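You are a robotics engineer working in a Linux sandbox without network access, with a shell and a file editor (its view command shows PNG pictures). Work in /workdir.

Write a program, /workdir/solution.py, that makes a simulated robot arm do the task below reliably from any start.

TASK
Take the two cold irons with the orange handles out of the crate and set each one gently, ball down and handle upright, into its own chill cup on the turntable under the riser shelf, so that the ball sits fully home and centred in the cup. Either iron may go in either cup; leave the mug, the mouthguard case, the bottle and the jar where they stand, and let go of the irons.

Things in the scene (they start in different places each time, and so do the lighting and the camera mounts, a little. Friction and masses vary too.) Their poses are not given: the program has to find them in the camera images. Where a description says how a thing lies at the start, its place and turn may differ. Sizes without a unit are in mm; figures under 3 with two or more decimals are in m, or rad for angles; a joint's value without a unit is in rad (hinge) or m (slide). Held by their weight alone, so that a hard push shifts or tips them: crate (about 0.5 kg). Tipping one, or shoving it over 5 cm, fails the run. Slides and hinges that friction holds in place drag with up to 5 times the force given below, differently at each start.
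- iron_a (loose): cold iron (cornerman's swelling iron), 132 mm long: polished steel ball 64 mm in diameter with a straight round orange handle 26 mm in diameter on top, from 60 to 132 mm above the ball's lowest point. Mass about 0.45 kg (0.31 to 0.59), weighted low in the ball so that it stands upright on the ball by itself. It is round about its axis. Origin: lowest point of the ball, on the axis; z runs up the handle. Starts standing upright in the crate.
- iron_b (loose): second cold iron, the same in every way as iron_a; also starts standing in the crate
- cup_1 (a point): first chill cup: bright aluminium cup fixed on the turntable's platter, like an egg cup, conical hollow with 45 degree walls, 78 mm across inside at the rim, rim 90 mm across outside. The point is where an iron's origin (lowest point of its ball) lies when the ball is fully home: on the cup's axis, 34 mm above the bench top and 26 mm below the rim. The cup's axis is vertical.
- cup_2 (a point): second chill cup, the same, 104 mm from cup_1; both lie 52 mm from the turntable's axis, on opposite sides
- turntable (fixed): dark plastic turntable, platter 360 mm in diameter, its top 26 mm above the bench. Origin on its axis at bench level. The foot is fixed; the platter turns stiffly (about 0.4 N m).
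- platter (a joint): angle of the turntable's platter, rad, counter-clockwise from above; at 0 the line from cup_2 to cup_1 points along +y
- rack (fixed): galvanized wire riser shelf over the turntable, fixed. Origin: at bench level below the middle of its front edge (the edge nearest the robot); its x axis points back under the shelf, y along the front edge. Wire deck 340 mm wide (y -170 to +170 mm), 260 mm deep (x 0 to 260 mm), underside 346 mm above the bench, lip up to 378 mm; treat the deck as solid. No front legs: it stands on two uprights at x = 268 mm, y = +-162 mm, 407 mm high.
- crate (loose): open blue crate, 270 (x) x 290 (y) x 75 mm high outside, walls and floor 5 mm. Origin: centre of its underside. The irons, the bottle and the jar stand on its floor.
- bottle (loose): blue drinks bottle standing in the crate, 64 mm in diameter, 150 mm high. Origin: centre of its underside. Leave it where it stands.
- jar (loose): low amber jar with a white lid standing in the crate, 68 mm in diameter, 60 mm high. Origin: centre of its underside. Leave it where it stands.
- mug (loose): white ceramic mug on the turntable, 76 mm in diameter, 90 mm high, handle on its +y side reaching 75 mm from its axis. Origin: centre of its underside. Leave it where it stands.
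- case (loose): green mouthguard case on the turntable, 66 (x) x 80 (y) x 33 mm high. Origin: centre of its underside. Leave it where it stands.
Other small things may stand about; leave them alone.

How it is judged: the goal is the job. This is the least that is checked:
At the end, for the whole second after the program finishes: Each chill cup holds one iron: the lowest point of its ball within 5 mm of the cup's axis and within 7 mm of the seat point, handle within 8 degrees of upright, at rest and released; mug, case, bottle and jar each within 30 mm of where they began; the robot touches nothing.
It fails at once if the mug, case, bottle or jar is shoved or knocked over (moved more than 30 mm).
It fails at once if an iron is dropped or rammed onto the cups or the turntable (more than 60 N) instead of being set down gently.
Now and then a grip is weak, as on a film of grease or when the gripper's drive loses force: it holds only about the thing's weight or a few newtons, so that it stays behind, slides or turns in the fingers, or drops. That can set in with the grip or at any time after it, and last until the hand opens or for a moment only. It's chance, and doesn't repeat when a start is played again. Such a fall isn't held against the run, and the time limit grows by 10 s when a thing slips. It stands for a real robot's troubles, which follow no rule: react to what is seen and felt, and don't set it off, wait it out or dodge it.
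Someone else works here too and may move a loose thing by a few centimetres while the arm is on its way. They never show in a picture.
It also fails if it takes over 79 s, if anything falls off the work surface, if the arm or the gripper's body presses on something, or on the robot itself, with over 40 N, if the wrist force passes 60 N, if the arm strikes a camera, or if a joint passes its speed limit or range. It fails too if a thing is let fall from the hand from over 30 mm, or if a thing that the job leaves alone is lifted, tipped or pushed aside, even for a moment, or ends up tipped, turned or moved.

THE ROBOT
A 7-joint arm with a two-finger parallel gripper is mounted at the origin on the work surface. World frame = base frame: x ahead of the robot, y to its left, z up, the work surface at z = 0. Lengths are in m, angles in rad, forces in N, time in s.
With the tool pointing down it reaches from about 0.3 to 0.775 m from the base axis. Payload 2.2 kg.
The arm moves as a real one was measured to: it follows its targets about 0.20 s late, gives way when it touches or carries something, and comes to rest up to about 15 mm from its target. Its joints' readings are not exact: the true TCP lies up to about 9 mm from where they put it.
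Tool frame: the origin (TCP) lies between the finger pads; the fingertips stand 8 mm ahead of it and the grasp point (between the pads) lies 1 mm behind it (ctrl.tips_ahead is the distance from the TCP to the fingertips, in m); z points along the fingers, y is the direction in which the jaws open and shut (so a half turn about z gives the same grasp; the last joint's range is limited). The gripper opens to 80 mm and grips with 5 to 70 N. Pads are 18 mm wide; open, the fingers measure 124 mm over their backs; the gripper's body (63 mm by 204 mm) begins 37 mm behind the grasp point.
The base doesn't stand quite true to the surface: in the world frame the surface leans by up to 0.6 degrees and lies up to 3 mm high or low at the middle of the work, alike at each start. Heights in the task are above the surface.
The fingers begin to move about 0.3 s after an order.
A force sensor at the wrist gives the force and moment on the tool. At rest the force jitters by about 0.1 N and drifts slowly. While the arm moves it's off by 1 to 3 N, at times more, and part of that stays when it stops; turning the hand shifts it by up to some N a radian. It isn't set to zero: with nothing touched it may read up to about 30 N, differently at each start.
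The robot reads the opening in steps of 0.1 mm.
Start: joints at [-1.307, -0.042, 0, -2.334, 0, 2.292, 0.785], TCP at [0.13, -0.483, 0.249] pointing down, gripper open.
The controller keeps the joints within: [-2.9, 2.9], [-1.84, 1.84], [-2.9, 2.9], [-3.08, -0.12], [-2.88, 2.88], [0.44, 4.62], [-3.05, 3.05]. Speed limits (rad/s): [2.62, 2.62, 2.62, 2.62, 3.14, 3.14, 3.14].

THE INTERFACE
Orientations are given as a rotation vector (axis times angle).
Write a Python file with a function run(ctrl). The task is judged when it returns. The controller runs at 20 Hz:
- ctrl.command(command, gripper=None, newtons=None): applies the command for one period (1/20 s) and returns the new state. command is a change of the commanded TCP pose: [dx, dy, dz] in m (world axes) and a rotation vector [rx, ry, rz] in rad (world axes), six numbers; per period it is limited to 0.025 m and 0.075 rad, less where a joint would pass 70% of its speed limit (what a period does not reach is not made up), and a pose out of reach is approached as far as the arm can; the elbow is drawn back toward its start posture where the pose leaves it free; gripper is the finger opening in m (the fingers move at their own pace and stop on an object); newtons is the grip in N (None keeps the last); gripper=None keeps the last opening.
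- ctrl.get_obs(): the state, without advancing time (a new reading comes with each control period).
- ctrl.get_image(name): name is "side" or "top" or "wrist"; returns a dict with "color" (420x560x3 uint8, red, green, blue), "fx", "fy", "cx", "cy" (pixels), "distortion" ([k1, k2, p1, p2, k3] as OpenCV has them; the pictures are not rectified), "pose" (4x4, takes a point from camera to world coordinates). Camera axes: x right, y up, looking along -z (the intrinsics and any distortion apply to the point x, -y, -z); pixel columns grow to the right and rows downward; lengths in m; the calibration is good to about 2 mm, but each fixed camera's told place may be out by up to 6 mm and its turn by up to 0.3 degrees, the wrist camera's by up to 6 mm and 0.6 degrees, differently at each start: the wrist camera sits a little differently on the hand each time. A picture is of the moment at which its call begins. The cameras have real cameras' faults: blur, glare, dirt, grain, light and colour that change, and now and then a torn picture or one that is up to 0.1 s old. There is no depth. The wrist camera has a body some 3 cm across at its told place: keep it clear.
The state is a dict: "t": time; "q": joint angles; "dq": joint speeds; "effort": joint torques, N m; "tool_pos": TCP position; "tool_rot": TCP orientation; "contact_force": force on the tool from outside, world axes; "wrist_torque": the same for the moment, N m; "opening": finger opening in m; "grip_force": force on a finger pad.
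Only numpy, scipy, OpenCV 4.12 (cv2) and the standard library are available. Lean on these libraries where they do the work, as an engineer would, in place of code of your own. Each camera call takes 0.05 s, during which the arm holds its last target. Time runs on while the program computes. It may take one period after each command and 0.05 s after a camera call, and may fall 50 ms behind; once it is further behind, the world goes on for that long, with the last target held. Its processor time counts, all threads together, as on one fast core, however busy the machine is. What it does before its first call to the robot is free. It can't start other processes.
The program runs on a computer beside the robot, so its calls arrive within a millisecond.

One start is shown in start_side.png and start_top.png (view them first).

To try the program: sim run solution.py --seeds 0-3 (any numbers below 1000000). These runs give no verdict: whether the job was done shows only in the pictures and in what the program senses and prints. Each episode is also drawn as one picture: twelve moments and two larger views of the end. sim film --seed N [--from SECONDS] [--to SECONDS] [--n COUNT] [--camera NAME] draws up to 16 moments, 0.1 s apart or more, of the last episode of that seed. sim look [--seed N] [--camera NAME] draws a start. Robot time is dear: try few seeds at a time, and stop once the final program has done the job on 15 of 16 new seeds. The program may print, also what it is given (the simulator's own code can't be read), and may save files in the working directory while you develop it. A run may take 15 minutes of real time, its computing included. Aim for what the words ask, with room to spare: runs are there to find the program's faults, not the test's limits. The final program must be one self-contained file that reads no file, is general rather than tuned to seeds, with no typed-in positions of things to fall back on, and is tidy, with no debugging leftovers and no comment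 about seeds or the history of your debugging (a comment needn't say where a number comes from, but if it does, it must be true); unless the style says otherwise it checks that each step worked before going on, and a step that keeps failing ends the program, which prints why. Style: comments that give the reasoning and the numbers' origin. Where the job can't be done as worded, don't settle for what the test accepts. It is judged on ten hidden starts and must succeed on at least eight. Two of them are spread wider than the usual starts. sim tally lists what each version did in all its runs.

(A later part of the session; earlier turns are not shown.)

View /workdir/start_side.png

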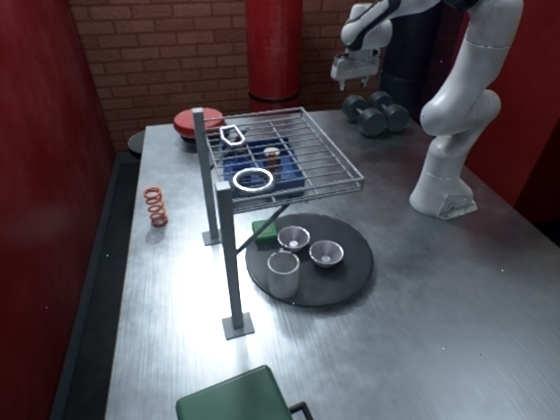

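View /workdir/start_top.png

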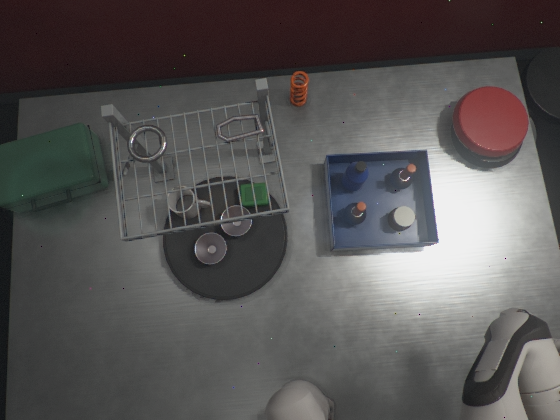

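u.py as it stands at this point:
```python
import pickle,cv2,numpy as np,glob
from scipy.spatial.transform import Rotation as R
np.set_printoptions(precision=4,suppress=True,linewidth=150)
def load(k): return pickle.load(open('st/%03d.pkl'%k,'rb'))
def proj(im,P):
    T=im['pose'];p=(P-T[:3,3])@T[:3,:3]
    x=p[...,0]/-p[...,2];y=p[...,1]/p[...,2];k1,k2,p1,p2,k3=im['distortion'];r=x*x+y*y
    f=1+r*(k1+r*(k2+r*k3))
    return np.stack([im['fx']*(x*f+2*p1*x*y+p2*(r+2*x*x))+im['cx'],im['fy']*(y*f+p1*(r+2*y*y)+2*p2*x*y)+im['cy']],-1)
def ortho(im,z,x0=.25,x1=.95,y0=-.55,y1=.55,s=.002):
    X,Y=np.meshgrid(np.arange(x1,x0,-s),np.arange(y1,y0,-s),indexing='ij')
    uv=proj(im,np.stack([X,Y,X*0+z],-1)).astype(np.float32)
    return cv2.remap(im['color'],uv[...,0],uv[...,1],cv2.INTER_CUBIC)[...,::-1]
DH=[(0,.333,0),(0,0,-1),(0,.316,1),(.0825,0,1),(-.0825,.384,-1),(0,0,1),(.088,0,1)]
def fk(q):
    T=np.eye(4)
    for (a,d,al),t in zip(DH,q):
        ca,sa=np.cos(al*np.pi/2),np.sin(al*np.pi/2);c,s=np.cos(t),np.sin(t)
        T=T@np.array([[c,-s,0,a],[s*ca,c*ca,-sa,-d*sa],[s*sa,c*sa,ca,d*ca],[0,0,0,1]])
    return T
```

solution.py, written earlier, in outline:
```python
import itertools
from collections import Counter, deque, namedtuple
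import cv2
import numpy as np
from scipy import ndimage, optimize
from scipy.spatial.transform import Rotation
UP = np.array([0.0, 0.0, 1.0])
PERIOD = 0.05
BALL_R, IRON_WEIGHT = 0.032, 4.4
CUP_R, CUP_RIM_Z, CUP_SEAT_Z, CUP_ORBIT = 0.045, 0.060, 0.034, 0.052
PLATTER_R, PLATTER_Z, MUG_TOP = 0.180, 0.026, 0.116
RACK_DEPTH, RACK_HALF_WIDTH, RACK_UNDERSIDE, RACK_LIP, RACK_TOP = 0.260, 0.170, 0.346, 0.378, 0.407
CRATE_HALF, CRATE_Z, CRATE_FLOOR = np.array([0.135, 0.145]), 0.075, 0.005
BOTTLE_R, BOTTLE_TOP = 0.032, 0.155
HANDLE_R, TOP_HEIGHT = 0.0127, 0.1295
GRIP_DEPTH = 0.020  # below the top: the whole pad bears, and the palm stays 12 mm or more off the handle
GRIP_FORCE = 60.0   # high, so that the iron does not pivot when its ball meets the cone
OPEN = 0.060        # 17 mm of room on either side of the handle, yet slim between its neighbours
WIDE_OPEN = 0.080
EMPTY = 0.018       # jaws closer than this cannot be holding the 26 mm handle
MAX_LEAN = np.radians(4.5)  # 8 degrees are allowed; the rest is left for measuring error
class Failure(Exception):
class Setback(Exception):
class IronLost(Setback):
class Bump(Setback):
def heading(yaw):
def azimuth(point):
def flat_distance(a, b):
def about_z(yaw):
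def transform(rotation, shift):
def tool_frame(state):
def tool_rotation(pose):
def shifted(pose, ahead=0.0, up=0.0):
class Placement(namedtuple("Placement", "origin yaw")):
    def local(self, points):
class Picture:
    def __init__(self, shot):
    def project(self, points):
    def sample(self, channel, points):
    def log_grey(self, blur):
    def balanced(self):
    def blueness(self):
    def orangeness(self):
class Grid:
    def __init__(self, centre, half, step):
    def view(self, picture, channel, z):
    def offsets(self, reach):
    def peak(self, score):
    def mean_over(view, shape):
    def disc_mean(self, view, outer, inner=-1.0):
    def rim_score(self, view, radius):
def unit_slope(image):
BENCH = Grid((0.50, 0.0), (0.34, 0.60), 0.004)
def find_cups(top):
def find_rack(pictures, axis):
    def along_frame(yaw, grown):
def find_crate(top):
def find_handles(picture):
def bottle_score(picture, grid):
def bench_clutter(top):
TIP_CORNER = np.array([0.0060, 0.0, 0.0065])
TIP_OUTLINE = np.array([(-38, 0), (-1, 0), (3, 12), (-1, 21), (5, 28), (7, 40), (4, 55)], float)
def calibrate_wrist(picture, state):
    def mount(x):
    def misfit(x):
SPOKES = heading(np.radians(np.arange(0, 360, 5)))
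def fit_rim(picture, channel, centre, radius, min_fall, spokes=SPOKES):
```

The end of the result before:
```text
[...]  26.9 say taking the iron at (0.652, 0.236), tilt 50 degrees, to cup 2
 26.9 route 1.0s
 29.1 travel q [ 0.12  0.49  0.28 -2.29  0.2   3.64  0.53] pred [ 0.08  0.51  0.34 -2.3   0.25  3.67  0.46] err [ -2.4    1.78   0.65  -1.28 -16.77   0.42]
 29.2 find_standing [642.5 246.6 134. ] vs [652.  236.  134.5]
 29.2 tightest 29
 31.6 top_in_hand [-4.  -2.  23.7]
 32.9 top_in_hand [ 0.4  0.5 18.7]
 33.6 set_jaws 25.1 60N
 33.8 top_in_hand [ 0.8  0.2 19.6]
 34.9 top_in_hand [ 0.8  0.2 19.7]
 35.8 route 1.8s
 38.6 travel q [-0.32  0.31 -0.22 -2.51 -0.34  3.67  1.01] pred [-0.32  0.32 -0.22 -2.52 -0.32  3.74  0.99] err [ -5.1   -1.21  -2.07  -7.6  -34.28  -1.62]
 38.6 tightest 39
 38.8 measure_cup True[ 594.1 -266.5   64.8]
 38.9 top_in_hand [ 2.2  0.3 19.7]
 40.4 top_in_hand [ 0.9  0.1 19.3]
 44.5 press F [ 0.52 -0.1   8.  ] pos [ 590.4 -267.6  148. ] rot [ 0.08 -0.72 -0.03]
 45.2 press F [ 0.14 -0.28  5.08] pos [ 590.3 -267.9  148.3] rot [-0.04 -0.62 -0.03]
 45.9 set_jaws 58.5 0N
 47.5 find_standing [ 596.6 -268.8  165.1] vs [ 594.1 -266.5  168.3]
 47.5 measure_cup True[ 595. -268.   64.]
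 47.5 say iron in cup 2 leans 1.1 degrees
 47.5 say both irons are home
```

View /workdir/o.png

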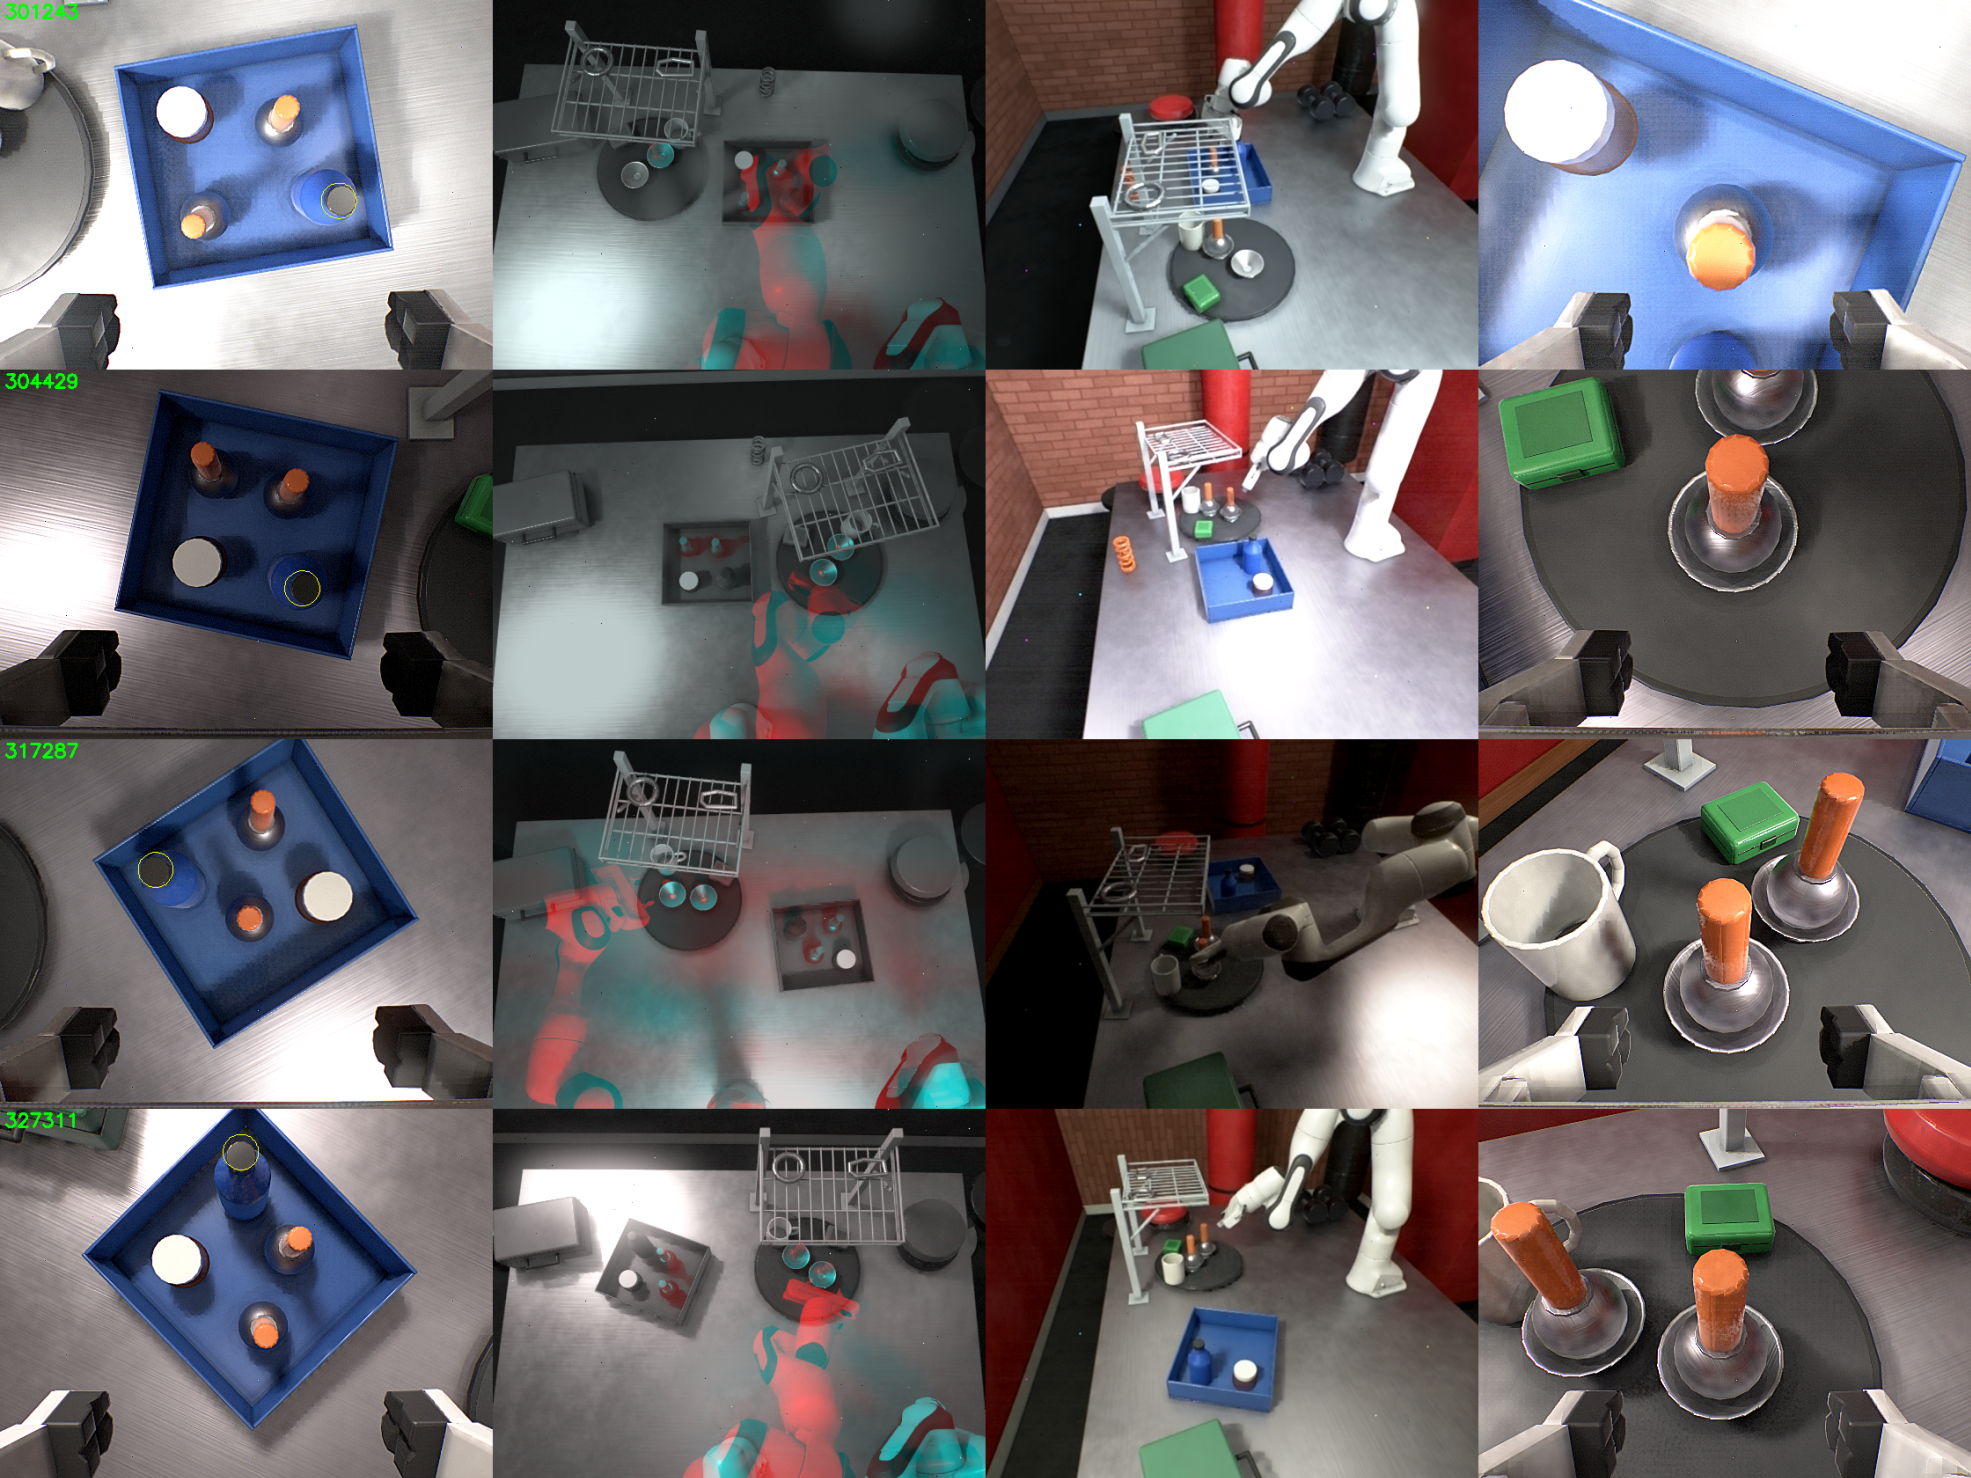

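```bash
cd /workdir; cat > t17.py <<'E'
from u import pickle,glob
from solution import *
import solution as S,re
np.set_printoptions(precision=1,suppress=True,linewidth=200)
g=S.fit_rim
def variants(P,guess,reach):
    out=[]
    for v in range(3):
        def f(p,c,ce,r,m,sp):
            R_,G_,B_=p.balanced()
            if v==1: c=(R_-B_)/255;m=.05
            if v==2: c=((R_/255)**2.2-(B_/255)**2.2);m=.02
            return g(p,c,ce,r,m,sp)
        S.fit_rim=f;t=measure_top(P,guess,reach);out.append(np.full(3,np.nan) if t is None else t*1000)
    return np.array(out)
for fn in sorted(glob.glob('logs/*.pkl')):
    I=pickle.load(open(fn,'rb'));print(fn,'max trim',np.abs([l['trim'] for l in I['log']]).max(0)*1000);W=[p for p in I['pics'] if p[1]=='wrist']
    def pic(t):
        p=min(W,key=lambda p:abs(p[0]-t+.05));P=Picture(p[2]);P.pose=P.pose@I['mount'];return P,p[3]
    N=I['notes']
    for i,n in enumerate(N):
        if 'find_standing' in n:
            t=float(n[:5]);v=np.array(re.findall(r'-?\d+\.\d*',n[5:])[:3],float)/1000;P,o=pic(t);a=variants(P,v,.02)
            if 'measure_cup' in N[i+1]:
                c=np.array(re.findall(r'-?\d+\.\d*',N[i+1][5:])[:3],float);print('  cup ',*(a-c-[0,0,103.5]));continue
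            m=N[i+3] if 'top_in' in N[i+3] else N[i+2];P,o=pic(float(m[:5]));b=variants(P,o['tool_pos']+.02*UP,.018)
            print('  wait',*(a-b),b[:,2])
E
python3 t17.py
```

```text
logs/301243.pkl max trim [ 18.8  40.   22.2  84.5 135.1  98. ]
  wait [ 4.5 -1.9 -4.1] [ 3.2 -1.3 -0.7] [ 3.5 -1.4 -1.3] [136.7 136.  136.2]
  cup  [ 1.9 -3.  -2.4] [-0.4 -2.9  0.4] [nan nan nan]
  wait [nan nan nan] [nan nan nan] [nan nan nan] [nan nan nan]
  wait [nan nan nan] [nan nan nan] [nan nan nan] [nan nan nan]
  wait [nan nan nan] [nan nan nan] [nan nan nan] [nan nan nan]
  wait [nan nan nan] [nan nan nan] [nan nan nan] [nan nan nan]
logs/304429.pkl max trim [ 8.7  7.3 14.8 25.6 41.3 25.9]
  wait [ 4.3 -2.6 -5.6] [ 2.7 -1.9 -1.4] [ 3.  -2.  -2.1] [136.9 136.3 135.8]
  cup  [ 1.5 -1.4 -3.6] [ 1.4 -1.4 -3. ] [ 1.9 -1.6 -3.7]
  wait [ 1.2 -1.  -3.8] [ 1.  -0.8 -2.2] [ 1.3 -0.7 -3.2] [132.8 133.7 133.1]
  cup  [ 1.2 -0.  -0.6] [ 1.1  0.  -0.1] [ 1.7 -0.2 -1.6]
logs/317287.pkl max trim [ 9.5 12.5 17.5 22.  51.4 26.6]
  wait [ 3.4  1.8 -4.7] [ 2.   1.8 -1.6] [ 1.6  1.9 -0.8] [135.2 135.5 135.1]
  cup  [ 2.7 -0.8 -2.4] [ 2.5 -0.7 -2.2] [ 1.8 -0.6 -1.8]
  wait [ 2.2  0.5 -6.6] [ 1.1 -0.3 -3.2] [ 1.8  0.2 -4.7] [131.  131.4 131.5]
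  cup  [ 3.5 -3.3 -1.8] [ 3.4 -3.1 -1.6] [ 4.5 -5.3 -4.9]
logs/327311.pkl max trim [ 12.   16.5  46.6  89.8 150.   27.5]
  wait [ 3.8  2.  -4.8] [ 2.6  1.1 -1.3] [ 2.7  1.4 -1.7] [136.1 136.1 135.5]
  cup  [ 2.3 -0.9 -2.6] [ 2.1 -0.9 -2.4] [ 4.1 -0.8 -5.1]
  wait [ 2.9  1.5 -3.2] [ 1.9  0.8 -0.1] [ 2.3  1.  -0.7] [137.2 136.2 135.6]
  cup  [ 1.3 -0.7 -2.2] [ 0.8 -0.6 -1.8] [ 2.2 -1.  -4. ]
```

```bash
cd /workdir; cat > t18.py <<'E'
from u import *
from solution import tool_rotation
np.set_printoptions(precision=2,suppress=True,linewidth=200)
lim=np.array([2.62]*4+[3.14]*3)
for fn in sorted(glob.glob('logs/*.pkl')):
    L=pickle.load(open(fn,'rb'))['log'];print(fn)
    for i,l in enumerate(L):
        c=l['cmd'];s=np.abs(l['dq'])/lim
        if np.linalg.norm(c[:3])>.025 or np.linalg.norm(c[3:])>.075 or s.max()>.6: print('  %.2f'%l['t'],'%.3f %.3f'%(np.linalg.norm(c[:3]),np.linalg.norm(c[3:])),s,l['q'])
E
python3 t18.py
```

```text
logs/301243.pkl
  23.76 0.008 0.026 [0.61 0.03 0.61 0.15 0.5  0.29 0.43] [ 1.18 -0.08 -0.94 -2.77  0.35  3.45  0.48]
  23.81 0.009 0.029 [0.64 0.   0.64 0.16 0.45 0.24 0.37] [ 1.1  -0.08 -0.85 -2.75  0.43  3.4   0.42]
  23.86 0.010 0.034 [0.67 0.   0.66 0.14 0.35 0.21 0.29] [ 1.01 -0.08 -0.77 -2.73  0.49  3.37  0.36]
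  23.91 0.008 0.026 [0.68 0.   0.66 0.1  0.17 0.16 0.15] [ 0.92 -0.08 -0.68 -2.71  0.53  3.34  0.33]
  23.96 0.009 0.028 [0.69 0.01 0.64 0.06 0.01 0.12 0.  ] [ 0.83 -0.08 -0.6  -2.7   0.54  3.32  0.32]
  24.01 0.008 0.027 [0.68 0.01 0.64 0.03 0.   0.09 0.  ] [ 0.74 -0.08 -0.51 -2.7   0.54  3.3   0.32]
  24.06 0.007 0.022 [0.68 0.02 0.62 0.01 0.07 0.07 0.06] [ 0.65 -0.07 -0.43 -2.69  0.54  3.29  0.32]
  24.11 0.006 0.022 [0.68 0.02 0.6  0.01 0.19 0.07 0.16] [ 0.57 -0.07 -0.35 -2.69  0.52  3.28  0.34]
  24.16 0.019 0.060 [0.68 0.03 0.56 0.01 0.3  0.09 0.25] [ 0.48 -0.07 -0.27 -2.69  0.48  3.27  0.37]
  24.21 0.018 0.055 [0.66 0.03 0.49 0.03 0.4  0.14 0.34] [ 0.39 -0.06 -0.2  -2.69  0.42  3.25  0.42]
  24.26 0.021 0.063 [0.63 0.04 0.39 0.08 0.46 0.24 0.4 ] [ 0.3  -0.06 -0.14 -2.68  0.36  3.22  0.48]
logs/304429.pkl
  26.93 0.002 0.007 [0.6  0.   0.62 0.03 0.12 0.09 0.07] [-0.19 -0.11  0.12 -2.81 -0.44  3.3   1.14]
logs/317287.pkl
  24.08 0.026 0.032 [0.37 0.42 0.05 0.12 0.31 0.2  0.29] [ 1.04 -0.2  -1.09 -2.66  0.55  3.37 -0.05]
  24.13 0.026 0.032 [0.34 0.41 0.12 0.09 0.3  0.25 0.31] [ 0.99 -0.25 -1.1  -2.67  0.5   3.33 -0.1 ]
  24.43 0.025 0.027 [0.02 0.47 0.45 0.17 0.17 0.33 0.43] [ 0.81 -0.59 -1.36 -2.65  0.27  3.02 -0.47]
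  24.48 0.027 0.027 [0.06 0.44 0.47 0.23 0.15 0.32 0.4 ] [ 0.81 -0.65 -1.42 -2.62  0.25  2.96 -0.54]
  24.53 0.026 0.026 [0.16 0.38 0.5  0.29 0.13 0.29 0.36] [ 0.83 -0.7  -1.48 -2.59  0.22  2.92 -0.6 ]
logs/327311.pkl
```

```bash
cd /workdir; cat > t19.py <<'E'
from u import *
import sys
from solution import tool_rotation
np.set_printoptions(precision=2,suppress=True,linewidth=220)
L=pickle.load(open('logs/%s.pkl'%sys.argv[1],'rb'))['log']
for i,l in enumerate(L):
    if float(sys.argv[2])<l['t']<float(sys.argv[3]) and i%int(sys.argv[4])==0:
        due=np.mean([x['pose'] for x in L[max(i-5,0):i+(i==0)]],0);e=R.from_matrix(tool_rotation(due)@R.from_rotvec(l['tool_rot']).as_matrix().T).as_rotvec()
        print('%.2f'%l['t'],l['pose'],((due[:3]-l['tool_pos'])*1000).round(),np.degrees(e).round(1),(l['trim']*1000).round(),l['q'])
E
python3 t19.py 327311 0 18 4; echo; python3 t19.py 301243 22 27 3
```

```text
0.81 [ 0.13 -0.48  0.25 -1.31  0.  ] [-0.  2.  0.] [0.  0.  0.1] [0. 0. 0. 0. 0. 0.] [-1.31 -0.04  0.   -2.33 -0.    2.29  0.79]
1.01 [ 0.14 -0.45  0.25 -1.27  0.01] [0. 9. 2.] [-0.2 -0.1  0.3] [-0.  0.  0.  0.  0.  0.] [-1.31 -0.04  0.   -2.34 -0.    2.29  0.79]
1.21 [ 0.19 -0.39  0.27 -1.13  0.03] [ 4. 19. 11.] [-1.2 -0.5  1.3] [ 0.  0.  0. -0. -0.  0.] [-1.29 -0.1   0.03 -2.4   0.    2.29  0.79]
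1.41 [ 0.25 -0.33  0.3  -0.94  0.07] [-3. 19.  7.] [-0.6 -0.9  1.5] [ 0.  1.  0. -0. -0.  0.] [-1.19 -0.25  0.1  -2.49  0.02  2.27  0.78]
1.61 [ 0.3  -0.27  0.33 -0.73  0.1 ] [-5. 10.  3.] [-0.  -1.   1.6] [-0.  1.  0. -0. -0.  1.] [-1.05 -0.4   0.16 -2.56  0.06  2.23  0.76]
1.81 [ 0.35 -0.2   0.35 -0.51  0.14] [-0. 12.  5.] [ 0.1 -0.8  2. ] [-0.  1.  0. -0. -1.  1.] [-0.91 -0.5   0.21 -2.58  0.11  2.2   0.71]
2.01 [ 0.39 -0.12  0.38 -0.3   0.18] [-1.  9.  8.] [ 0.4 -0.8  2. ] [-0.  1.  0. -0. -1.  2.] [-0.76 -0.56  0.26 -2.58  0.16  2.17  0.67]
2.21 [ 0.42 -0.04  0.4  -0.09  0.22] [1. 9. 6.] [ 0.8 -0.3  2. ] [-0.  1.  0. -0. -1.  2.] [-0.6  -0.61  0.3  -2.55  0.2   2.15  0.64]
2.41 [0.44 0.05 0.42 0.11 0.26] [3. 9. 4.] [1.  0.1 2.1] [-0.  1.  1. -0. -1.  2.] [-0.45 -0.61  0.35 -2.5   0.23  2.14  0.61]
2.61 [0.46 0.13 0.42 0.28 0.29] [11.  9.  1.] [ 1.3 -0.   1.9] [ 0.  1.  1.  0. -1.  3.] [-0.32 -0.58  0.4  -2.43  0.25  2.14  0.6 ]
2.81 [0.5  0.21 0.42 0.4  0.31] [15. 11. -4.] [1.2 0.7 1.2] [ 0.  1.  1.  0. -1.  3.] [-0.21 -0.48  0.46 -2.34  0.25  2.19  0.6 ]
3.01 [0.53 0.24 0.4  0.43 0.31] [20.  6. -5.] [ 1.   0.6 -0.1] [ 1.  2.  0.  1. -1.  3.] [-0.16 -0.31  0.53 -2.22  0.19  2.26  0.65]
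3.21 [0.54 0.25 0.4  0.43 0.31] [9. 3. 0.] [ 0.2 -0.2 -0.5] [ 2.  2.  0.  2. -0.  3.] [-0.13 -0.13  0.54 -2.1   0.1   2.29  0.71]
3.41 [0.54 0.25 0.4  0.43 0.31] [-2.  3.  7.] [-0.2 -0.9 -0.4] [  5.   5.   4.   0. -10.  -5.] [-0.1  -0.06  0.51 -2.05  0.06  2.3   0.73]
3.61 [0.54 0.25 0.4  0.43 0.31] [-2. -5. -0.] [-0.3 -0.1 -0.4] [  3.   5.   8.  -4. -19. -10.] [-0.06 -0.06  0.49 -2.04  0.05  2.3   0.75]
3.81 [0.54 0.25 0.4  0.43 0.31] [-2. -4. -3.] [-0.3  0.2 -0.1] [  1.  -0.   6.  -9. -18. -15.] [-0.03 -0.06  0.45 -2.04  0.04  2.3   0.76]
4.01 [0.54 0.25 0.4  0.43 0.31] [-4.  1. -2.] [-0.2  0.1  0.2] [ -2.  -2.   4. -12. -15. -14.] [-0.   -0.06  0.42 -2.04  0.04  2.3   0.76]
4.21 [0.54 0.25 0.4  0.43 0.31] [-1. -2.  1.] [-0.  -0.1 -0.2] [ -4.  -2.   3. -14. -15. -13.] [ 0.03 -0.06  0.39 -2.05  0.04  2.3   0.76]
4.65 [0.54 0.24 0.39 0.43 0.31] [-1. -0. -1.] [ 0.  -0.1 -0. ] [ -5.  -2.   3. -14. -16. -14.] [ 0.06 -0.07  0.36 -2.05  0.03  2.3   0.76]
4.85 [0.53 0.24 0.34 0.42 0.33] [ -2.  -2. -10.] [ 0.1 -0.2 -0.1] [ -5.  -2.   3. -14. -16. -14.] [ 0.08 -0.07  0.34 -2.09  0.03  2.34  0.76]
5.05 [0.52 0.23 0.31 0.42 0.48] [-4. -1. -6.] [ 0.5 -0.7  0.1] [ -5.  -2.   3. -14. -16. -14.] [ 0.1  -0.07  0.32 -2.23  0.03  2.53  0.77]
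5.25 [0.52 0.23 0.28 0.41 0.63] [-4. -1. -2.] [ 0.9 -0.9  0.2] [ -5.  -2.   2. -14. -17. -14.] [ 0.12 -0.07  0.29 -2.4   0.03  2.83  0.77]
5.45 [0.51 0.22 0.25 0.41 0.77] [ 1.  1. -8.] [ 2.1 -1.   0.3] [ -5.  -2.   2. -13. -17. -14.] [ 0.07 -0.05  0.33 -2.53 -0.1   3.11  0.87]
5.65 [0.51 0.22 0.22 0.41 0.87] [  1.  -3. -22.] [ 2.9 -5.7  0.3] [ -5.  -2.   2. -11. -19. -13.] [-0.19 -0.03  0.6  -2.58 -0.03  3.24  0.83]
5.85 [0.5  0.21 0.18 0.4  0.87] [ -2.  -7. -44.] [ 2.8 -5.  -0.4] [ -5.  -2.   1. -10. -22. -13.] [-0.27  0.05  0.75 -2.62  0.27  3.44  0.55]
6.05 [0.5  0.21 0.17 0.4  0.87] [  4.  -2. -29.] [ 2.7 -6.  -0.3] [ -4.  -3.  -9.   3. -49. -15.] [-0.2   0.17  0.69 -2.65  0.33  3.57  0.47]
6.25 [0.5  0.21 0.17 0.4  0.87] [  1.   0. -17.] [ 1.8 -3.2  0.6] [  -1.   -4.  -31.   43. -136.  -15.] [-0.14  0.27  0.63 -2.65  0.32  3.71  0.45]
6.45 [0.5  0.21 0.17 0.4  0.87] [ 2. -1.  0.] [ 1.4 -1.3 -0.5] [  -0.   -5.  -40.   70. -150.  -12.] [-0.11  0.35  0.58 -2.65  0.25  3.82  0.46]
6.65 [0.5  0.21 0.17 0.4  0.87] [-2.  2.  5.] [ 0.3 -1.3 -0.1] [   1.   -4.  -36.   86. -150.  -18.] [-0.09  0.37  0.54 -2.64  0.21  3.83  0.5 ]
6.85 [0.5  0.21 0.17 0.4  0.87] [-4. -3.  3.] [-0.2 -1.1 -0.1] [  -2.   -4.  -32.   87. -150.  -19.] [-0.06  0.36  0.51 -2.63  0.19  3.83  0.53]
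7.15 [0.5  0.21 0.17 0.4  0.87] [-4. -2. -1.] [-0.3 -0.7  0.1] [  -6.   -7.  -30.   82. -150.  -20.] [-0.01  0.35  0.45 -2.64  0.17  3.83  0.56]
7.35 [0.5  0.21 0.17 0.4  0.87] [-2.  0. -2.] [-0.1 -0.7  0.1] [  -7.   -8.  -31.   81. -150.  -20.] [ 0.01  0.34  0.43 -2.65  0.16  3.83  0.57]
7.55 [0.51 0.22 0.16 0.4  0.87] [ 4.  2. -6.] [ 0.2 -0.9  0.1] [  -7.   -8.  -31.   81. -150.  -19.] [ 0.05  0.34  0.39 -2.64  0.16  3.83  0.58]
7.75 [0.52 0.22 0.14 0.4  0.87] [  8.   4. -10.] [ 0.4 -1.2 -0. ] [  -6.   -7.  -31.   81. -150.  -19.] [ 0.09  0.37  0.35 -2.62  0.15  3.83  0.59]
7.95 [0.53 0.23 0.13 0.4  0.87] [ 6.  3. -9.] [ 0.3 -1.3  0. ] [  -6.   -7.  -32.   82. -150.  -19.] [ 0.14  0.44  0.31 -2.56  0.15  3.84  0.59]
8.15 [0.54 0.23 0.12 0.4  0.87] [ 6.  3. -6.] [ 0.3 -1.4  0. ] [  -6.   -7.  -32.   82. -150.  -19.] [ 0.17  0.5   0.27 -2.51  0.14  3.85  0.59]
8.35 [0.54 0.24 0.11 0.4  0.87] [ 4.  2. -5.] [ 0.2 -1.4  0. ] [  -5.   -7.  -33.   83. -150.  -19.] [ 0.2   0.55  0.24 -2.47  0.14  3.86  0.6 ]
8.55 [0.54 0.24 0.11 0.4  0.87] [ 2.  1. -2.] [ 0.2 -1.3  0. ] [  -3.   -6.  -35.   85. -150.  -19.] [ 0.23  0.57  0.22 -2.45  0.13  3.86  0.62]
8.75 [0.54 0.24 0.11 0.4  0.87] [ 1.  0. -1.] [ 0.1 -1.3  0. ] [  -1.   -5.  -37.   87. -150.  -19.] [ 0.24  0.58  0.2  -2.44  0.11  3.86  0.63]
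8.95 [0.54 0.24 0.11 0.4  0.87] [-0.  0. -1.] [ 0.  -1.2  0. ] [  -1.   -5.  -38.   88. -150.  -18.] [ 0.26  0.58  0.18 -2.44  0.1   3.86  0.65]
9.15 [0.54 0.24 0.11 0.4  0.87] [ 0. -0.  0.] [ 0.  -1.3  0. ] [  -1.   -5.  -38.   88. -150.  -18.] [ 0.27  0.58  0.16 -2.44  0.09  3.86  0.66]
9.35 [0.54 0.24 0.11 0.4  0.87] [-0. -0.  0.] [ 0.  -1.2  0. ] [  -1.   -5.  -38.   88. -150.  -18.] [ 0.29  0.58  0.15 -2.43  0.09  3.86  0.67]
9.65 [0.54 0.24 0.11 0.4  0.87] [-0. -0.  1.] [-0.  -1.2  0. ] [  -2.   -5.  -38.   88. -150.  -18.] [ 0.3   0.58  0.13 -2.43  0.08  3.86  0.69]
9.85 [0.54 0.23 0.11 0.4  0.87] [-1. -1.  2.] [-0.  -1.2  0. ] [  -2.   -5.  -37.   88. -150.  -17.] [ 0.31  0.58  0.13 -2.43  0.07  3.87  0.69]
10.05 [0.54 0.23 0.12 0.4  0.87] [-3. -1.  4.] [-0.1 -1.   0. ] [  -2.   -5.  -37.   87. -150.  -17.] [ 0.31  0.58  0.12 -2.43  0.07  3.87  0.7 ]
10.25 [0.54 0.23 0.12 0.4  0.87] [-5. -2.  4.] [-0.1 -0.9  0. ] [  -6.   -7.  -33.   86. -150.  -17.] [ 0.32  0.58  0.11 -2.43  0.06  3.87  0.71]
10.45 [0.54 0.23 0.12 0.4  0.87] [-3. -1.  1.] [-0.1 -0.8  0. ] [ -10.   -8.  -30.   83. -150.  -16.] [ 0.33  0.57  0.1  -2.44  0.06  3.87  0.71]
10.65 [0.54 0.23 0.12 0.4  0.87] [-0. -0. -0.] [ 0.  -0.9  0. ] [ -11.   -9.  -30.   83. -150.  -16.] [ 0.34  0.56  0.09 -2.46  0.06  3.87  0.72]
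10.95 [0.54 0.23 0.12 0.4  0.87] [ 1.  0. -1.] [ 0.  -0.9  0. ] [ -11.   -9.  -30.   83. -150.  -16.] [ 0.34  0.55  0.08 -2.46  0.05  3.87  0.73]
11.15 [0.54 0.23 0.12 0.4  0.87] [ 1.  0. -0.] [ 0.  -0.9  0. ] [ -11.   -9.  -30.   83. -150.  -16.] [ 0.35  0.55  0.08 -2.46  0.05  3.87  0.73]
11.35 [0.54 0.23 0.12 0.4  0.87] [ 1.  0. -0.] [ 0.  -0.9  0. ] [ -11.   -9.  -30.   83. -150.  -16.] [ 0.35  0.55  0.07 -2.46  0.05  3.87  0.73]
11.55 [0.54 0.23 0.12 0.4  0.87] [ 1.  0. -0.] [ 0.  -0.9  0. ] [ -11.   -9.  -30.   83. -150.  -16.] [ 0.36  0.55  0.07 -2.46  0.05  3.87  0.74]
11.85 [0.54 0.23 0.12 0.4  0.87] [1. 0. 1.] [ 0.  -0.9  0. ] [ -11.   -9.  -30.   83. -150.  -16.] [ 0.36  0.55  0.06 -2.46  0.04  3.87  0.74]
12.05 [0.54 0.23 0.13 0.4  0.87] [2. 1. 7.] [ 0.  -0.9  0. ] [ -11.   -9.  -30.   83. -150.  -16.] [ 0.36  0.55  0.06 -2.46  0.04  3.87  0.74]
12.25 [0.54 0.23 0.14 0.4  0.87] [1. 1. 9.] [-0.  -0.8 -0. ] [ -11.   -9.  -29.   83. -150.  -16.] [ 0.37  0.52  0.06 -2.47  0.04  3.86  0.75]
12.45 [0.54 0.23 0.14 0.4  0.87] [0. 0. 2.] [-0.1 -0.7 -0. ] [ -11.   -9.  -25.   83. -150.  -16.] [ 0.37  0.49  0.05 -2.48  0.04  3.83  0.75]
12.65 [0.54 0.23 0.14 0.4  0.87] [2. 1. 1.] [ 0.  -0.9 -0. ] [ -10.   -9.  -24.   82. -150.  -16.] [ 0.37  0.48  0.05 -2.49  0.04  3.83  0.75]
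12.95 [0.54 0.23 0.15 0.4  0.87] [3. 1. 2.] [ 0.1 -0.9  0. ] [  -8.   -8.  -24.   83. -150.  -16.] [ 0.37  0.48  0.05 -2.49  0.04  3.83  0.75]
13.15 [0.54 0.23 0.17 0.4  0.87] [1. 1. 7.] [ 0.1 -1.  -0. ] [  -8.   -8.  -23.   83. -150.  -16.] [ 0.37  0.46  0.05 -2.49  0.04  3.81  0.76]
13.35 [0.54 0.23 0.2  0.4  0.87] [-4. -2.  9.] [-0.  -0.8 -0.1] [  -8.   -8.  -23.   83. -150.  -16.] [ 0.38  0.4   0.05 -2.5   0.04  3.76  0.76]
13.55 [0.54 0.23 0.21 0.4  0.87] [-4. -2.  1.] [-0.1 -0.7 -0.1] [  -9.   -8.  -23.   83. -150.  -16.] [ 0.38  0.31  0.04 -2.52  0.04  3.69  0.76]
13.75 [0.54 0.23 0.21 0.4  0.87] [ 0. -0. -3.] [-0.  -0.8 -0.1] [ -10.   -9.  -23.   82. -150.  -17.] [ 0.38  0.26  0.04 -2.54  0.04  3.66  0.76]
13.95 [0.54 0.21 0.23 0.38 0.87] [ 2. -4.  7.] [ 0.  -1.1 -0.3] [ -10.   -9.  -23.   82. -150.  -17.] [ 0.38  0.25  0.04 -2.54  0.03  3.65  0.77]
14.15 [0.55 0.16 0.24 0.32 0.87] [ -1. -16.   4.] [-0.7 -1.  -1. ] [  -9.   -9.  -23.   82. -150.  -17.] [ 0.33  0.21  0.02 -2.55 -0.07  3.62  0.84]
14.35 [0.55 0.1  0.24 0.27 0.87] [-5. -4. -3.] [-0.5 -0.9 -0.4] [ -10.   -9.  -23.   82. -150.  -17.] [ 0.19  0.15 -0.01 -2.58 -0.26  3.61  0.94]
14.55 [0.55 0.04 0.23 0.21 0.87] [-0. -2.  2.] [-0.4 -2.2 -0.3] [ -10.   -9.  -23.   82. -150.  -17.] [ 0.06  0.14 -0.04 -2.61 -0.43  3.61  1.03]
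14.75 [ 0.54 -0.02  0.22  0.14  0.87] [ 1. -7. -3.] [-1.  -2.  -0.5] [ -10.   -9.  -23.   81. -150.  -18.] [-0.05  0.14 -0.08 -2.62 -0.57  3.64  1.1 ]
14.95 [ 0.54 -0.08  0.21  0.08  0.87] [ 5. -2. -6.] [-1.1 -2.2 -0.1] [ -10.   -9.  -23.   81. -150.  -18.] [-0.17  0.15 -0.11 -2.62 -0.69  3.67  1.15]
15.15 [ 0.54 -0.14  0.2   0.02  0.87] [11. -7. -4.] [-1.8 -2.6 -0.2] [  -9.   -9.  -23.   81. -150.  -18.] [-0.29  0.19 -0.13 -2.6  -0.8   3.7   1.2 ]
15.35 [ 0.56 -0.18  0.2  -0.01  0.87] [14. -5. -6.] [-2.  -2.5  0.2] [  -9.   -9.  -23.   80. -150.  -18.] [-0.41  0.26 -0.13 -2.51 -0.9   3.71  1.26]
15.55 [ 0.58 -0.19  0.2  -0.01  0.87] [16.  2. -5.] [-2.3 -1.9  0.2] [  -8.   -9.  -24.   78. -150.  -17.] [-0.51  0.34 -0.08 -2.39 -0.99  3.71  1.33]
15.75 [ 0.58 -0.19  0.2  -0.01  0.87] [ 5. -2. -1.] [-2.6 -1.9 -0.2] [  -2.   -9.  -25.   52. -150.  -17.] [-0.55  0.4  -0.02 -2.31 -1.01  3.68  1.36]
15.95 [ 0.58 -0.19  0.2  -0.01  0.87] [ 0. -3. -1.] [-2.  -2.  -0.3] [   0.  -13.  -25.   11. -150.  -23.] [-0.55  0.4  -0.01 -2.3  -0.99  3.66  1.34]
16.15 [ 0.58 -0.19  0.2  -0.01  0.87] [-4.  3. -2.] [-0.3 -1.6  0.1] [  -1.  -13.  -27.  -10. -150.  -24.] [-0.55  0.4   0.   -2.3  -0.92  3.65  1.26]
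16.35 [ 0.58 -0.19  0.2  -0.01  0.87] [-2. -1.  1.] [-0.3 -1.8 -0.2] [  -4.  -11.  -28.  -14. -150.  -24.] [-0.57  0.4   0.03 -2.32 -0.89  3.65  1.22]
16.55 [ 0.58 -0.19  0.2  -0.01  0.87] [-0. -0.  2.] [-0.2 -1.7 -0.1] [  -6.  -13.  -26.  -18. -150.  -26.] [-0.59  0.4   0.05 -2.33 -0.87  3.65  1.19]
16.95 [ 0.58 -0.19  0.2  -0.01  0.87] [-1.  1.  1.] [-0.1 -1.6 -0.1] [  -6.  -12.  -24.  -20. -150.  -27.] [-0.64  0.4   0.1  -2.33 -0.85  3.64  1.16]
17.15 [ 0.59 -0.19  0.19 -0.01  0.87] [1. 0. 1.] [-0.1 -1.7  0. ] [  -6.  -12.  -24.  -20. -150.  -27.] [-0.65  0.4   0.12 -2.33 -0.83  3.63  1.15]
17.35 [ 0.61 -0.19  0.19 -0.01  0.87] [ 9. -1. -1.] [ 0.1 -2.1  0.2] [  -6.  -12.  -24.  -20. -150.  -27.] [-0.66  0.4   0.15 -2.33 -0.8   3.61  1.13]
17.55 [ 0.63 -0.18  0.19 -0.01  0.87] [11. -3. -5.] [ 0.4 -2.2  0.3] [  -5.  -12.  -24.  -20. -150.  -27.] [-0.66  0.42  0.18 -2.29 -0.77  3.57  1.11]
17.75 [ 0.64 -0.18  0.19 -0.01  0.87] [10. -3. -4.] [ 0.3 -2.2  0.2] [  -5.  -13.  -25.  -20. -150.  -27.] [-0.66  0.47  0.21 -2.23 -0.73  3.54  1.08]
17.95 [ 0.65 -0.18  0.19 -0.01  0.87] [ 8. -2. -2.] [ 0.2 -2.1  0.2] [  -4.  -13.  -25.  -19. -150.  -27.] [-0.67  0.51  0.24 -2.18 -0.7   3.52  1.05]

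22.06 [ 0.57  0.27  0.2  -0.05  0.87] [-2. -1.  1.] [0.5 0.4 0.1] [ -3.  -2.   0.   2.   7. -11.] [ 1.53  0.68 -0.93 -2.31  0.66  3.39  1.03]
22.21 [ 0.57  0.27  0.2  -0.05  0.87] [-1.  0.  1.] [0.5 0.3 0.1] [ -4.  -2.   1.   9.  11. -10.] [ 1.54  0.67 -0.94 -2.31  0.64  3.39  1.04]
22.61 [ 0.56  0.26  0.2  -0.04  0.87] [-1.  1.  0.] [0.2 0.1 0.2] [-4. -1.  1. 12. 13. -9.] [ 1.54  0.66 -0.94 -2.32  0.62  3.39  1.06]
22.76 [ 0.54  0.25  0.21 -0.    0.87] [-5. -1.  3.] [ 0.5 -0.2  0.5] [-4. -1.  1. 12. 13. -8.] [ 1.54  0.65 -0.95 -2.33  0.61  3.39  1.06]
22.91 [0.52 0.23 0.22 0.06 0.87] [-13.  -4.   4.] [0.7 0.5 1.6] [-4. -1.  1. 12. 13. -8.] [ 1.56  0.61 -0.97 -2.38  0.57  3.43  1.06]
23.06 [0.49 0.2  0.23 0.15 0.87] [-18.  -6.   0.] [1.5 1.9 2.7] [-5. -1.  1. 12. 13. -8.] [ 1.61  0.51 -1.02 -2.49  0.51  3.51  1.02]
23.21 [0.48 0.16 0.24 0.23 0.87] [-16.  -0.   3.] [4.6 1.4 3.2] [-5. -1.  1. 13. 14. -7.] [ 1.65  0.36 -1.1  -2.64  0.45  3.59  0.87]
23.36 [0.49 0.13 0.24 0.26 0.87] [-6.  7. 13.] [ 5.2 -0.6  2.8] [-5. -1.  2. 15. 14. -6.] [ 1.58  0.2  -1.17 -2.76  0.24  3.65  0.81]
23.51 [0.49 0.1  0.23 0.2  0.76] [-2.  4.  2.] [0.9 0.1 1.7] [-5. -1.  2. 16. 14. -5.] [ 1.5   0.04 -1.22 -2.8   0.07  3.66  0.79]
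23.66 [0.51 0.07 0.23 0.14 0.67] [6. 3. 5.] [-0.1 -0.1  0.5] [-5. -1.  2. 16. 14. -5.] [ 1.33 -0.05 -1.08 -2.8   0.19  3.54  0.62]
23.81 [0.51 0.05 0.22 0.09 0.6 ] [9. 0. 1.] [-0.2  0.5 -0.2] [-5. -1.  2. 16. 14. -5.] [ 1.1  -0.08 -0.85 -2.75  0.43  3.4   0.42]
23.96 [0.52 0.03 0.22 0.07 0.56] [  9. -12. -11.] [-1.   2.7 -1.9] [-5. -1.  2. 16. 15. -5.] [ 0.83 -0.08 -0.6  -2.7   0.54  3.32  0.32]
24.11 [0.53 0.02 0.22 0.04 0.52] [ 13. -22. -16.] [-1.   4.4 -3.3] [-4. -2.  1. 15. 17. -7.] [ 0.57 -0.07 -0.35 -2.69  0.52  3.28  0.34]
24.26 [ 0.54 -0.02  0.21 -0.04  0.38] [ 17. -31. -15.] [-1.   5.1 -4.3] [-4. -2.  1. 15. 19. -8.] [ 0.3  -0.06 -0.14 -2.68  0.36  3.22  0.48]
24.41 [ 0.56 -0.06  0.2  -0.04  0.35] [ 22. -33. -16.] [-1.5  4.6 -3.8] [-4. -3.  1. 15. 20. -9.] [ 0.13 -0.03 -0.08 -2.61  0.19  3.06  0.61]
24.56 [ 0.57 -0.1   0.19  0.    0.35] [ 17. -23. -23.] [-0.9  4.8 -1.9] [ -3.  -3.   0.  14.  21. -10.] [ 0.03  0.03 -0.08 -2.52  0.21  2.97  0.55]
24.71 [ 0.58 -0.13  0.18  0.08  0.35] [ 18. -25. -18.] [-1.   3.8 -1.5] [ -3.  -4.   0.  14.  23. -11.] [-0.07  0.1  -0.03 -2.45  0.37  2.94  0.3 ]
24.86 [ 0.58 -0.14  0.17  0.15  0.35] [ 18. -25. -13.] [-1.2  3.4 -1.5] [ -3.  -4.  -0.  13.  25. -12.] [-0.18  0.16  0.03 -2.38  0.5   2.91  0.06]
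25.01 [ 0.58 -0.14  0.17  0.19  0.35] [ 14. -16. -11.] [-1.4  3.1 -1.4] [  0.  -8.  -2.  10.  34. -16.] [-0.26  0.2   0.06 -2.33  0.55  2.86 -0.09]
25.16 [ 0.58 -0.14  0.17  0.19  0.35] [ 10. -14. -11.] [-1.6  2.9 -1.6] [  7. -16.  -9.  -5.  64. -31.] [-0.29  0.22  0.08 -2.3   0.56  2.84 -0.15]
25.31 [ 0.58 -0.14  0.17  0.19  0.35] [  6. -15.  -8.] [-1.5  2.4 -2. ] [ 14. -26. -16. -25.  98. -51.] [-0.29  0.23  0.08 -2.28  0.54  2.83 -0.14]
25.46 [ 0.58 -0.14  0.17  0.19  0.35] [ 3. -7. -3.] [-0.7  1.1 -1.4] [ 17. -36. -20. -40. 122. -75.] [-0.28  0.26  0.06 -2.26  0.48  2.82 -0.08]
25.61 [ 0.58 -0.14  0.17  0.19  0.35] [-0.  0.  1.] [-0.3  0.4 -0.4] [ 18. -39. -22. -46. 131. -87.] [-0.27  0.28  0.04 -2.24  0.44  2.81 -0.05]
25.76 [ 0.58 -0.14  0.17  0.19  0.35] [-2.  0.  2.] [-0.1  0.1 -0.2] [ 17. -38. -21. -49. 134. -90.] [-0.27  0.28  0.04 -2.23  0.43  2.81 -0.03]
25.91 [ 0.58 -0.14  0.17  0.19  0.35] [-2. -1.  2.] [-0.   0.  -0.1] [ 16. -38. -19. -50. 135. -92.] [-0.27  0.28  0.04 -2.23  0.42  2.81 -0.01]
26.16 [ 0.58 -0.14  0.17  0.19  0.35] [-2. -1.  1.] [ 0. -0. -0.] [ 15. -38. -18. -50. 135. -92.] [-0.27  0.28  0.04 -2.23  0.41  2.81 -0.01]
26.31 [ 0.59 -0.14  0.16  0.19  0.35] [-2. -0. -2.] [ 0. -0. -0.] [ 15. -39. -18. -50. 135. -92.] [-0.27  0.28  0.04 -2.23  0.41  2.81 -0.01]
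26.46 [ 0.59 -0.14  0.15  0.19  0.35] [ 0. -0. -6.] [-0.1 -0.3 -0.1] [ 15. -39. -18. -50. 135. -92.] [-0.27  0.29  0.04 -2.23  0.41  2.81 -0.01]
26.61 [ 0.59 -0.14  0.14  0.19  0.35] [ 3. -2. -6.] [-0.2 -0.8 -0.2] [ 15. -39. -19. -50. 135. -92.] [-0.27  0.31  0.05 -2.23  0.41  2.82 -0.01]
26.76 [ 0.59 -0.14  0.13  0.19  0.35] [ 4. -2. -5.] [ 0.  -0.8 -0.2] [ 15. -39. -19. -50. 134. -92.] [-0.28  0.34  0.07 -2.23  0.41  2.86 -0.01]
26.91 [ 0.6  -0.13  0.12  0.19  0.35] [ 4. -2. -3.] [-0.  -0.9 -0.2] [ 15. -39. -19. -50. 133. -93.] [-0.29  0.38  0.08 -2.22  0.41  2.88 -0.01]
```

```bash
cd /workdir; cat > t20.py <<'E'
from u import *
from solution import link_frames
for fn in sorted(glob.glob('logs/*.pkl')):
    L=pickle.load(open(fn,'rb'))['log'];q=np.array([l['q'] for l in L]);t=np.array([l['t'] for l in L]);F=link_frames(q)
    ax=F[:,:7,:3,2];J=np.concatenate([np.cross(ax,F[:,7,None,:3,3]-F[:,:7,:3,3]),ax],2);w=np.sqrt(np.linalg.det(J.swapaxes(1,2)@J))
    print(fn,np.percentile(w,[0,5,25,50]),' '.join('%.1f:%.3f'%(a,b) for a,b in zip(t[::2],w[::2]) if b<.02)[:700])
E
python3 t20.py
```

```text
logs/301243.pkl [0.0029 0.0134 0.024  0.0372] 4.7:0.018 4.8:0.014 4.9:0.012 5.0:0.010 5.1:0.009 5.2:0.009 5.3:0.010 5.4:0.013 5.5:0.016 5.6:0.020 12.2:0.020 12.3:0.019 12.4:0.019 12.5:0.019 12.6:0.019 12.7:0.020 12.8:0.020 15.1:0.019 15.2:0.017 15.3:0.015 15.4:0.014 15.5:0.013 15.6:0.013 15.7:0.014 15.8:0.014 15.9:0.015 16.1:0.017 16.2:0.017 16.3:0.017 16.4:0.017 16.5:0.017 16.6:0.017 16.7:0.018 16.8:0.019 16.9:0.019 17.0:0.019 17.1:0.020 17.2:0.020 17.3:0.020 17.4:0.020 17.5:0.020 17.6:0.019 17.7:0.018 17.8:0.017 17.9:0.017 18.0:0.018 18.1:0.018 18.2:0.018 18.3:0.019 18.4:0.019 23.3:0.015 23.4:0.011 23.5:0.007 23.6:0.005 23.7:0.006 23.8:0.006 23.9:0.005 24.0:0.004 24.1:0.003 24.2:0.003 24.3:0.004 24.4:0.008 24.5:0.015 24.6:0.018
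logs/304429.pkl [0.0036 0.0053 0.0143 0.0227] 5.0:0.020 5.1:0.015 5.2:0.012 5.3:0.010 5.4:0.011 5.5:0.011 5.6:0.013 5.7:0.015 5.8:0.019 14.2:0.020 14.3:0.019 14.4:0.018 14.5:0.017 14.6:0.016 14.7:0.014 14.8:0.013 14.9:0.012 15.0:0.012 15.1:0.012 15.2:0.011 15.3:0.011 15.4:0.010 15.5:0.010 15.6:0.011 15.7:0.013 15.8:0.016 15.9:0.020 26.3:0.019 26.4:0.016 26.5:0.013 26.6:0.009 26.7:0.006 26.8:0.005 26.9:0.004 27.0:0.004 27.1:0.004 27.2:0.004 27.3:0.005 27.4:0.006 27.5:0.007 27.6:0.008 27.7:0.008 27.8:0.008 27.9:0.007 28.0:0.008 28.1:0.009 28.2:0.011 28.3:0.013 28.4:0.015 28.5:0.017 28.6:0.018 28.7:0.018 28.8:0.018 28.9:0.018 29.1:0.019 29.2:0.019 29.3:0.019 29.4:0.019 29.5:0.019 29.6:0.019 29.7:0.019 29.8:0.019 29.9:0.018 30.0:0.018 30.1:
logs/317287.pkl [0.0048 0.0177 0.032  0.0423] 3.7:0.019 3.8:0.013 3.9:0.010 4.0:0.009 4.1:0.011 4.2:0.012 4.3:0.013 4.4:0.015 4.5:0.018 11.8:0.019 11.9:0.017 12.0:0.016 12.1:0.015 12.2:0.015 12.3:0.015 12.4:0.016 12.5:0.017 12.6:0.018 12.7:0.020 23.6:0.016 23.7:0.010 23.8:0.006 23.9:0.005 24.0:0.007 24.1:0.011 24.2:0.016
logs/327311.pkl [0.0012 0.0187 0.0289 0.0402] 5.3:0.019 5.5:0.010 5.5:0.005 5.7:0.002 5.8:0.002 5.8:0.006 6.0:0.010 6.0:0.014 6.2:0.017 14.3:0.020 14.4:0.019 14.6:0.018 14.7:0.019 14.8:0.019 14.8:0.019 14.9:0.020 36.9:0.019 37.0:0.017 37.0:0.016 37.1:0.015 37.2:0.015 37.4:0.014 37.5:0.014 37.5:0.013 37.6:0.013 37.8:0.014 37.9:0.016 38.0:0.019
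```

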